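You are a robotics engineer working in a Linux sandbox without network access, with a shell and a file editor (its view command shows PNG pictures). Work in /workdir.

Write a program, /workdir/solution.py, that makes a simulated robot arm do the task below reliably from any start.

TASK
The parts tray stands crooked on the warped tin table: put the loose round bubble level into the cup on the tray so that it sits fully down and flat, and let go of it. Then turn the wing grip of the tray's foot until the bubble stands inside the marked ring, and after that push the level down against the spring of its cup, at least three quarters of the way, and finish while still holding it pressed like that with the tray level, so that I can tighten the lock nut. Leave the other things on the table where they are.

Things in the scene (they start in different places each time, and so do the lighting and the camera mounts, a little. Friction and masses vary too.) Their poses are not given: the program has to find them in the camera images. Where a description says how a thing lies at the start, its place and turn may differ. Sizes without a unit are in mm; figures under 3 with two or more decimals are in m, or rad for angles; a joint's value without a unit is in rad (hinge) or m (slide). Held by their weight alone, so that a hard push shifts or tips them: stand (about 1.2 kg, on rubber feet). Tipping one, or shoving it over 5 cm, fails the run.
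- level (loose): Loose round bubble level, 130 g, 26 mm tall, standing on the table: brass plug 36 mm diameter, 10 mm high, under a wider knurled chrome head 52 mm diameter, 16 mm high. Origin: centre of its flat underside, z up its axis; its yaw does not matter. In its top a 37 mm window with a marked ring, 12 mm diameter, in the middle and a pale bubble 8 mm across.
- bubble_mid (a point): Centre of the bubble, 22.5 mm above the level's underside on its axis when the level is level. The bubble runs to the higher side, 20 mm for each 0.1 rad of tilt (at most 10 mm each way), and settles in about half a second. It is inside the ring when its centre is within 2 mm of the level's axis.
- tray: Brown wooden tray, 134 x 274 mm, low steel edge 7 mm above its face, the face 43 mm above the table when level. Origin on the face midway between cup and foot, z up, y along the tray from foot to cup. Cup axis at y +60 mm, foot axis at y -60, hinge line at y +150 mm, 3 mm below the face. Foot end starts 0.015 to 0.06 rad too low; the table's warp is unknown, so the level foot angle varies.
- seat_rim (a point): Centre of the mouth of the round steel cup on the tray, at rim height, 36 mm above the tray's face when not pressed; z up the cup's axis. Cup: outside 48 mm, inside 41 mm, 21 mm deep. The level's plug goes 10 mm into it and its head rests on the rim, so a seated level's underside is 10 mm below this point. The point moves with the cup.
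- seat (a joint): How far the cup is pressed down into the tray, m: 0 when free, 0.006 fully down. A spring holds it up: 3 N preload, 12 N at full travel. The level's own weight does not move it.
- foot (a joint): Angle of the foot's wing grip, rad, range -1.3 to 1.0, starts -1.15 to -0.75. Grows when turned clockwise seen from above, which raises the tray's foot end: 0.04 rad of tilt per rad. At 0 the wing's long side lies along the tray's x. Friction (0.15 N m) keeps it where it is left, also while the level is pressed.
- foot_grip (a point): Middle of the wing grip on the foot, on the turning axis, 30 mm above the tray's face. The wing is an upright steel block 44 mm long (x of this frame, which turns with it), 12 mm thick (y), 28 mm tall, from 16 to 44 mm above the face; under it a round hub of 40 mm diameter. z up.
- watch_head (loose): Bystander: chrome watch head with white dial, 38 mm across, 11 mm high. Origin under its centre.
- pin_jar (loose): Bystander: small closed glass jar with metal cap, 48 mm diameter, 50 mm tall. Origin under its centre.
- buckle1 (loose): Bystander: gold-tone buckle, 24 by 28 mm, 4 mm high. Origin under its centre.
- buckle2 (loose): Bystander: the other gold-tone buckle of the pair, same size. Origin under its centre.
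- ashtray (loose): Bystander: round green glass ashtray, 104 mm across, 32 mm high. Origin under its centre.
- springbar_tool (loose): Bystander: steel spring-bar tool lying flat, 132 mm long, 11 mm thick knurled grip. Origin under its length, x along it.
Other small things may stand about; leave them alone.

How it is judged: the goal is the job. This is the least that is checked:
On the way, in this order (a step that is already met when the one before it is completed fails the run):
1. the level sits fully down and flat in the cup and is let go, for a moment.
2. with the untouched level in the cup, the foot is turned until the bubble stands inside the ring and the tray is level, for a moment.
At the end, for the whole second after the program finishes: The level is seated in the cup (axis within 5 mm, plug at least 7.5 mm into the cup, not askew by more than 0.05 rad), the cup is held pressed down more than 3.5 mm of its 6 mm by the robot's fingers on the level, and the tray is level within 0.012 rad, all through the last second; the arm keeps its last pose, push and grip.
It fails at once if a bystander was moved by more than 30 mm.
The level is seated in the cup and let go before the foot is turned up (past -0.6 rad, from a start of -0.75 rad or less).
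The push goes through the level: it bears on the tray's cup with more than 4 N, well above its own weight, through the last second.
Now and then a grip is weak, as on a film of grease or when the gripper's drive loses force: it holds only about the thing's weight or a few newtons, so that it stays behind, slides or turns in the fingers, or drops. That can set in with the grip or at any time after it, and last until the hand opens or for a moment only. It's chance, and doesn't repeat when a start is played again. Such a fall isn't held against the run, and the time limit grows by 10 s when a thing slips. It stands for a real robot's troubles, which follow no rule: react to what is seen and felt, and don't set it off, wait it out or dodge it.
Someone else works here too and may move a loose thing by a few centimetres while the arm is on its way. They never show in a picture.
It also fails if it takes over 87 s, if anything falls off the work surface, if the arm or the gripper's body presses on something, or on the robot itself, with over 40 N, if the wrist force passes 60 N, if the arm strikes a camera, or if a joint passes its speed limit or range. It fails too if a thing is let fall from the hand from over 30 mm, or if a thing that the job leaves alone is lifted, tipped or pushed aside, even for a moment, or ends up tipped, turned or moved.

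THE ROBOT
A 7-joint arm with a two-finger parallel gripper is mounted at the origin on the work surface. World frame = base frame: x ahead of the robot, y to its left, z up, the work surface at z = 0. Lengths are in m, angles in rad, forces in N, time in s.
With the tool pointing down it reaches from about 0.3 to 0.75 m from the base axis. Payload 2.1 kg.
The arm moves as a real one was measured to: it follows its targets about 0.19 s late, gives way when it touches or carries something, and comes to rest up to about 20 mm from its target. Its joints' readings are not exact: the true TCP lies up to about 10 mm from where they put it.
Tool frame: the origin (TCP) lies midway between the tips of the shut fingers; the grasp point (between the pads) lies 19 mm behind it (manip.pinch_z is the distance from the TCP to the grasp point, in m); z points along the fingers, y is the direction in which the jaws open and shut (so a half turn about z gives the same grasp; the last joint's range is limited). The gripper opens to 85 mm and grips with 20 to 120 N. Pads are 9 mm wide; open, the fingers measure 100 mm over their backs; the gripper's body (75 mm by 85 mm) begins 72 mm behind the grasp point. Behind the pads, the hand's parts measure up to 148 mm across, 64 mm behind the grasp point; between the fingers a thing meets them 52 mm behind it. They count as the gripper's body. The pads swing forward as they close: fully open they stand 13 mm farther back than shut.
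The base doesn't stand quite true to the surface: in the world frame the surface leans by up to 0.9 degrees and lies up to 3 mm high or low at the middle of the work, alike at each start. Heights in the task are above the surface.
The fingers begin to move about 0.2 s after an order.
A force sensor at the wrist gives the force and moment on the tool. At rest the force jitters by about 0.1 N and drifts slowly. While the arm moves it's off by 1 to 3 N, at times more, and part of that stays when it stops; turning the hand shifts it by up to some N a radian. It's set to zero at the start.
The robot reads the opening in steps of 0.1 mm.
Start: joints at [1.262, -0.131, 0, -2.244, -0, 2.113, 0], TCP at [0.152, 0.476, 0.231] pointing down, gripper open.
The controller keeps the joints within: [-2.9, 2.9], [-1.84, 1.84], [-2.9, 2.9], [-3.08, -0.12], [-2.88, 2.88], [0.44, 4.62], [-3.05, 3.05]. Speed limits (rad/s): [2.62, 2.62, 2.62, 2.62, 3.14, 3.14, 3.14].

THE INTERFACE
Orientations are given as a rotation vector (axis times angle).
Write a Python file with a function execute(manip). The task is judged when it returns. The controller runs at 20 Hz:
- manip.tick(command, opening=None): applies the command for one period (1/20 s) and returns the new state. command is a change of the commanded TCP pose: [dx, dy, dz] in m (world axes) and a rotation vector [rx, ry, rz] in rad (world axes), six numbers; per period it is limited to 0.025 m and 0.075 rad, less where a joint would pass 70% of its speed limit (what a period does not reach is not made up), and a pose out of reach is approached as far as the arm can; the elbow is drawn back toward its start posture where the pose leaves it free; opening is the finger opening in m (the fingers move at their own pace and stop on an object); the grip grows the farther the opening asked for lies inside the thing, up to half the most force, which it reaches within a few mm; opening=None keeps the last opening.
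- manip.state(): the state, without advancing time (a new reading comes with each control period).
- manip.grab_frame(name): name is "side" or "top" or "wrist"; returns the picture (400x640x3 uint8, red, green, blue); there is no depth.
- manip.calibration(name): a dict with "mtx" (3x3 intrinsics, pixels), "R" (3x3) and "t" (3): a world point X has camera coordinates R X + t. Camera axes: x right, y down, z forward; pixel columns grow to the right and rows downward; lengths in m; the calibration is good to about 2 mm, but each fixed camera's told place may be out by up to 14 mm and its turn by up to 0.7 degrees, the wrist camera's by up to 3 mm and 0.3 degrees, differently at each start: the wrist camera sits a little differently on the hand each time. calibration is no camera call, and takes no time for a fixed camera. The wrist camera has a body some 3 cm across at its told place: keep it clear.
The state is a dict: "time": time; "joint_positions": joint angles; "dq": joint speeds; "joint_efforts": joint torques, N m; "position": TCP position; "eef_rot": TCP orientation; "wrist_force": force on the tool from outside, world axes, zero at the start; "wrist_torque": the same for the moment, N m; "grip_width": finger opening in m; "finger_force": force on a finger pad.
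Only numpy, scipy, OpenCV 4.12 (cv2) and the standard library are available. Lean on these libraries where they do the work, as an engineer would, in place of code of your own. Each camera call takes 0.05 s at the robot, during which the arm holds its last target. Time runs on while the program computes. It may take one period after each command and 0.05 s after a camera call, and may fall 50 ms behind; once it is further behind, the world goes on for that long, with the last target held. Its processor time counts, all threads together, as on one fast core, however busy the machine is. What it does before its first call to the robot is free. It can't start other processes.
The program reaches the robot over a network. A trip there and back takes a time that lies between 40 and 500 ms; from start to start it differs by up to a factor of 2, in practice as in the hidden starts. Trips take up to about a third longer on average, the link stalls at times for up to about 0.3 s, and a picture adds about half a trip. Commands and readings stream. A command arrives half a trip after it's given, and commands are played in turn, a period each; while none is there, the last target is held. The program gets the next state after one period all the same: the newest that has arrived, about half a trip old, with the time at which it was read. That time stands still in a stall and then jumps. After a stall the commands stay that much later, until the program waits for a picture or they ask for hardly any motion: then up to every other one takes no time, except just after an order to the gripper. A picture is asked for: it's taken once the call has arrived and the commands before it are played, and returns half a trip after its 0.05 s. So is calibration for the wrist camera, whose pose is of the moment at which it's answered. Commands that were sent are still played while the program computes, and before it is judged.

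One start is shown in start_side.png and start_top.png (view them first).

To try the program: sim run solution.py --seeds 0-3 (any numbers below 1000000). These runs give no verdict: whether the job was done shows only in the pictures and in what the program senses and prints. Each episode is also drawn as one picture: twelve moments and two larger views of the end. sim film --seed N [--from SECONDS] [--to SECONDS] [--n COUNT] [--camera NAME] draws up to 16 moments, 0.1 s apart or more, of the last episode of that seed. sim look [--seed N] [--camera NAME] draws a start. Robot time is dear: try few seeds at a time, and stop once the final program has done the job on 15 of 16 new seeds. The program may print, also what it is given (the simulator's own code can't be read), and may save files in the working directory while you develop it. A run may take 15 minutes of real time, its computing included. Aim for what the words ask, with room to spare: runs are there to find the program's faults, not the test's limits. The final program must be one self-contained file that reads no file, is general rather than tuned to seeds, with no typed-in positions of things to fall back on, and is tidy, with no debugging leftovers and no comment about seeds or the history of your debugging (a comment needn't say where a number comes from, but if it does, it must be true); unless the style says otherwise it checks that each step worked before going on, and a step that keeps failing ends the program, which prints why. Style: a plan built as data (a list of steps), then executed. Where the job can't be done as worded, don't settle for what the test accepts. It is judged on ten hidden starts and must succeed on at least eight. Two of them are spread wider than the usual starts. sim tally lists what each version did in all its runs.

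View /workdir/start_side.png

View /workdir/start_top.png

```bash
cd /workdir; ls -la; sim --help; sim run --help; sim look --help; sim film --help; nproc; python3 -V
```

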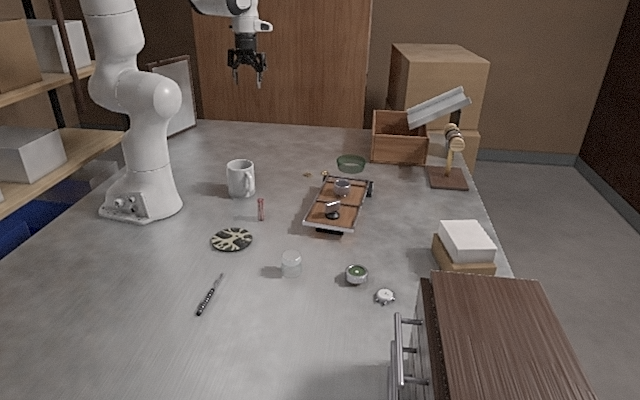

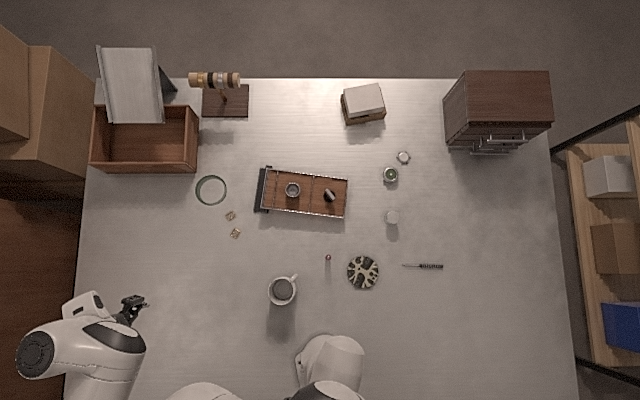

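```text
total 728
drwxr-xr-x  3 agent agent   4096 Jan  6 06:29 .
drwxr-xr-x 23 root  root    4096 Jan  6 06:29 ..
drwxr-xr-x  2 agent agent   4096 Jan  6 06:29 pics
-rw-r--r--  1 agent agent 369474 Jan  1  1970 start_side.png
-rw-r--r--  1 agent agent 360214 Jan  1  1970 start_top.png
usage: sim [-h] {run,look,film,tally} ...

positional arguments:
  {run,look,film,tally}

options:
  -h, --help            show this help message and exit
usage: sim run [-h] [--seeds SEEDS] [--film] program

positional arguments:
  program

options:
  -h, --help     show this help message and exit
  --seeds SEEDS
  --film
usage: sim look [-h] [--seed SEED] [--camera CAMERA]

options:
  -h, --help       show this help message and exit
  --seed SEED
  --camera CAMERA
usage: sim film [-h] [--seed SEED] [--from START] [--to STOP] [--n N]
                [--camera CAMERA]

options:
  -h, --help       show this help message and exit
  --seed SEED
  --from START
  --to STOP
  --n N
  --camera CAMERA
4
Python 3.13.15
```

```bash
cd /workdir; for s in 0 1 2 3 4 5; do sim look --seed $s --camera top; done; sim look --seed 0 --camera wrist; sim look --seed 0; ls pics; sim tally; python3 -c "import cv2,scipy,numpy;print(cv2.__version__,scipy.__version__,numpy.__version__)"; pip list 2>/dev/null
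```

```text
picture: /workdir/pics/look_1.png
picture: /workdir/pics/look_2.png
picture: /workdir/pics/look_3.png
picture: /workdir/pics/look_4.png
picture: /workdir/pics/look_5.png
picture: /workdir/pics/look_6.png
picture: /workdir/pics/look_7.png
picture: /workdir/pics/look_8.png
look_1.png
look_2.png
look_3.png
look_4.png
look_5.png
look_6.png
look_7.png
look_8.png
no runs yet
4.12.0 1.16.1 2.3.5
```

```bash
cd /workdir; python3 -c "
import cv2,numpy as np
im=[cv2.imread(f'pics/look_{i}.png') for i in range(1,9)]
print([i.shape for i in im])
im=[cv2.resize(i,(640,400)) for i in im]
cv2.imwrite('m.png',np.vstack([np.hstack(im[i:i+2]) for i in range(0,8,2)]))"
```

View /workdir/m.png

```text
[(400, 640, 3), (400, 640, 3), (400, 640, 3), (400, 640, 3), (400, 640, 3), (400, 640, 3), (400, 640, 3), (400, 640, 3)]
```

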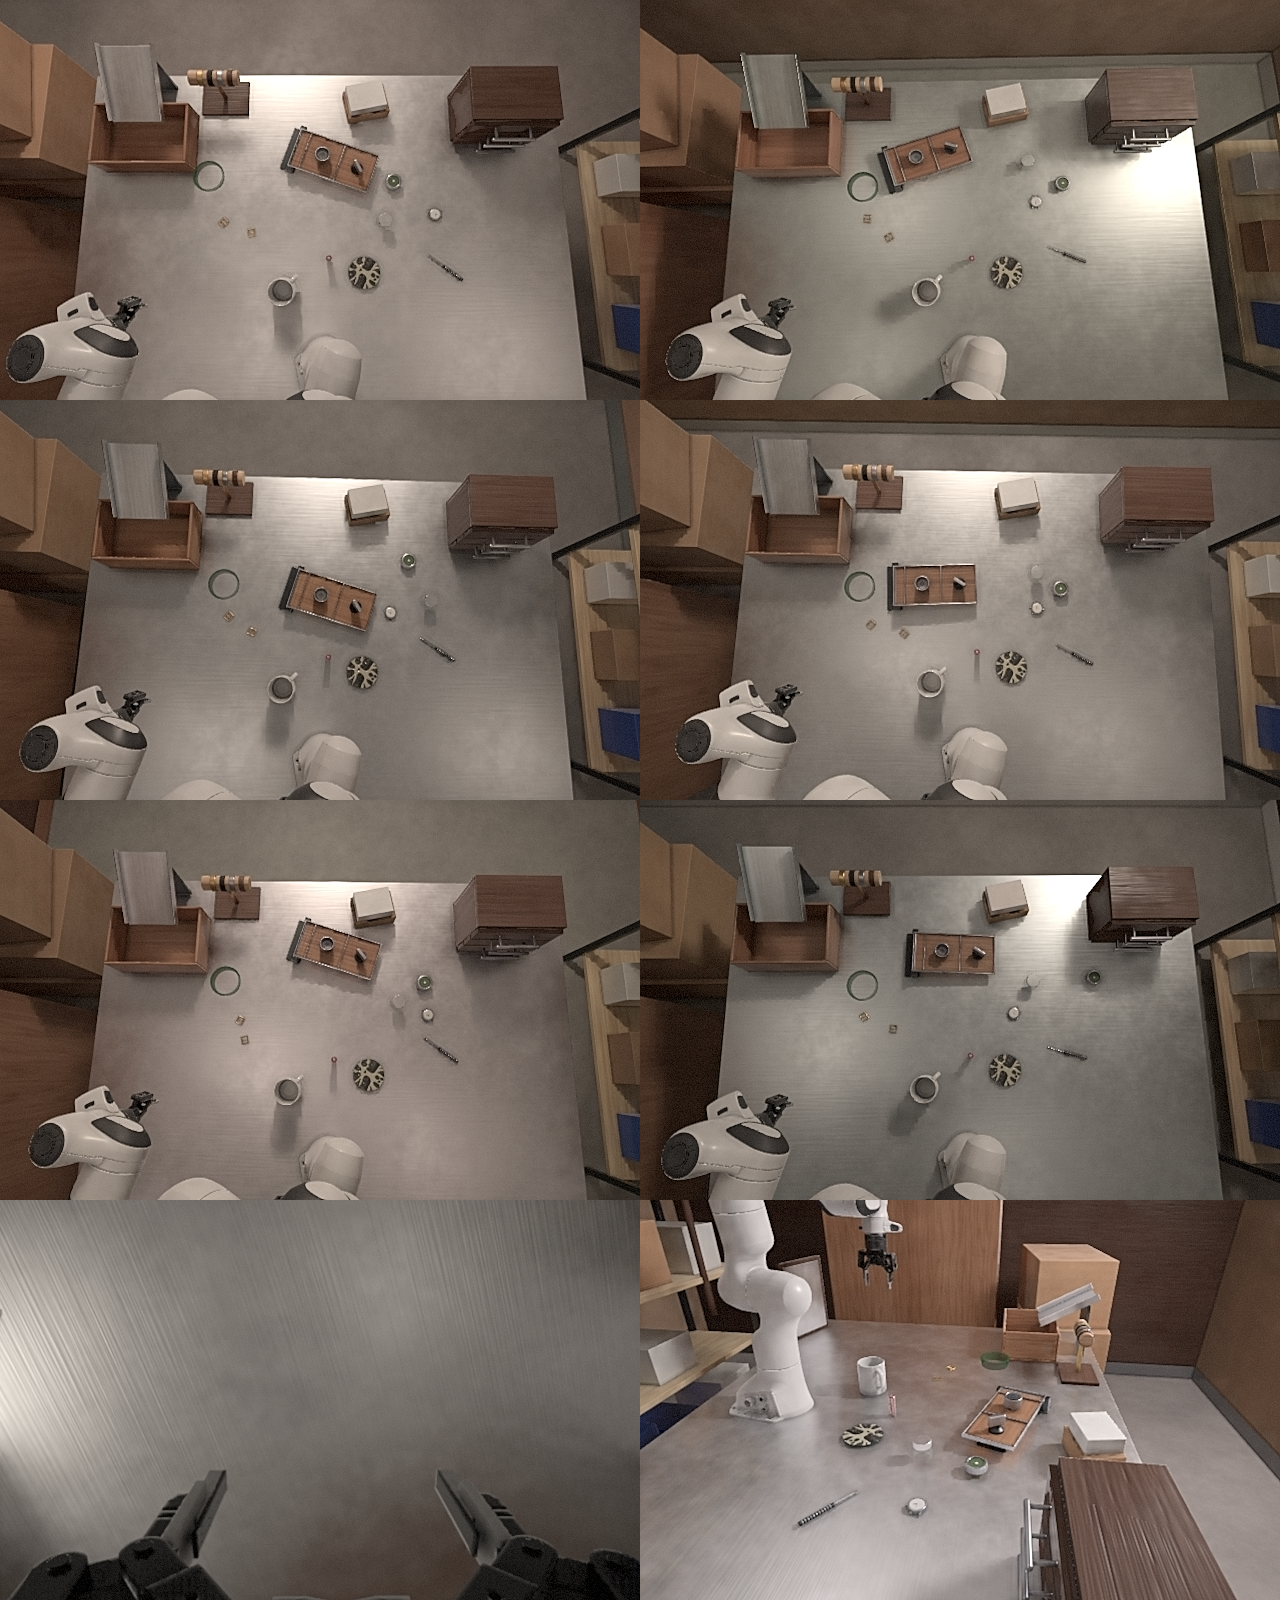

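```bash
cd /workdir; mkdir -p d; cat > p0.py <<'E'
import numpy as np, cv2, pickle
from scipy.spatial.transform import Rotation as Ro
np.set_printoptions(precision=4,suppress=True,linewidth=160)
def execute(m):
    s=m.state(); print(s, m.pinch_z, [a for a in dir(m) if a[0]!='_'])
    out={}
    for c in ['top','side','wrist']:
        k=m.calibration(c); print(c,k, 'pos',-np.array(k['R']).T@k['t']); out[c]=(k,m.grab_frame(c),m.state()); print(m.state()['time'])
    R=Ro.from_rotvec(s['eef_rot']).as_matrix(); k=out['wrist'][0]
    print('tool R',R); print('cam in tool',R.T@(-k['R'].T@k['t']-s['position'])); print(R.T@k['R'].T)
    pickle.dump(out,open('d/p0.pkl','wb'))
E
sim run p0.py --seeds 0
```

```text
seed 0: ran (1.86 s)
  peaks (forces smoothed over 0.04 s; joint_speed as a share of its limit): {'wrist_N': 0.02, 'joint_speed': 0.0}
  printed:
    {'time': 0.0, 'joint_positions': array([ 1.262 , -0.127 ,  0.    , -2.2437, -0.    ,  2.1126,  0.    ]), 'dq': array([-0.0023, -0.0013, -0.0023, -0.0002,  0.0011,  0.0038,  0.0001]), 'joint_efforts': array([  0.0493, -26.9159,  -0.0383,  23.5078,   0.6862,   2.5027,  -0.0236]), 'position': array([0.1518, 0.476 , 0.2292]), 'eef_rot': array([ 2.5347,  1.852 , -0.0052]), 'wrist_force': array([0., 0., 0.]), 'wrist_torque': array([-0.0039, -0.0025, -0.0059]), 'finger_force': 0.0, 'grip_width': 0.085386} 0.0187 ['PlanningError', 'calibration', 'grab_frame', 'pinch_z', 'state', 'tick']
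    top {'mtx': array([[366.0322,   0.    , 322.7639],
           [  0.    , 366.0322, 200.2085],
           [  0.    ,   0.    ,   1.    ]]), 'R': array([[-0.013 , -0.9999,  0.0077],
           [-0.9867,  0.0116, -0.1621],
           [ 0.1619, -0.0097, -0.9868]]), 't': array([0.0127, 0.5034, 1.141 ])} pos [0.3121 0.018  1.2074]
    0.125
    side {'mtx': array([[421.1877,   0.    , 319.0144],
           [  0.    , 421.1877, 191.8775],
           [  0.    ,   0.    ,   1.    ]]), 'R': array([[ 0.9933,  0.1156,  0.0036],
           [ 0.0562, -0.4554, -0.8885],
           [-0.1011,  0.8828, -0.4588]]), 't': array([-0.4908,  0.0461,  1.2161])} pos [ 0.6079 -0.9958  0.6006]
    0.2667
    wrist {'mtx': array([[422.4364,   0.    , 321.0846],
           [  0.    , 422.4364, 196.884 ],
           [  0.    ,   0.    ,   1.    ]]), 'R': array([[-0.9526,  0.3043,  0.0002],
           [ 0.293 ,  0.9169,  0.2709],
           [ 0.0822,  0.2581, -0.9626]]), 't': array([ 0.0037, -0.5139,  0.2716])} pos [0.1318 0.4    0.4007]
    0.525
    tool R [[ 0.3039  0.9527 -0.0012]
     [ 0.9527 -0.3039 -0.0039]
     [-0.0041  0.     -1.    ]]
    cam in tool [-0.0791  0.004  -0.1711]
    [[ 0.0004  0.9615  0.2748]
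     [-1.      0.0005 -0.0001]
     [-0.0002 -0.2748  0.9615]]
1 run
```

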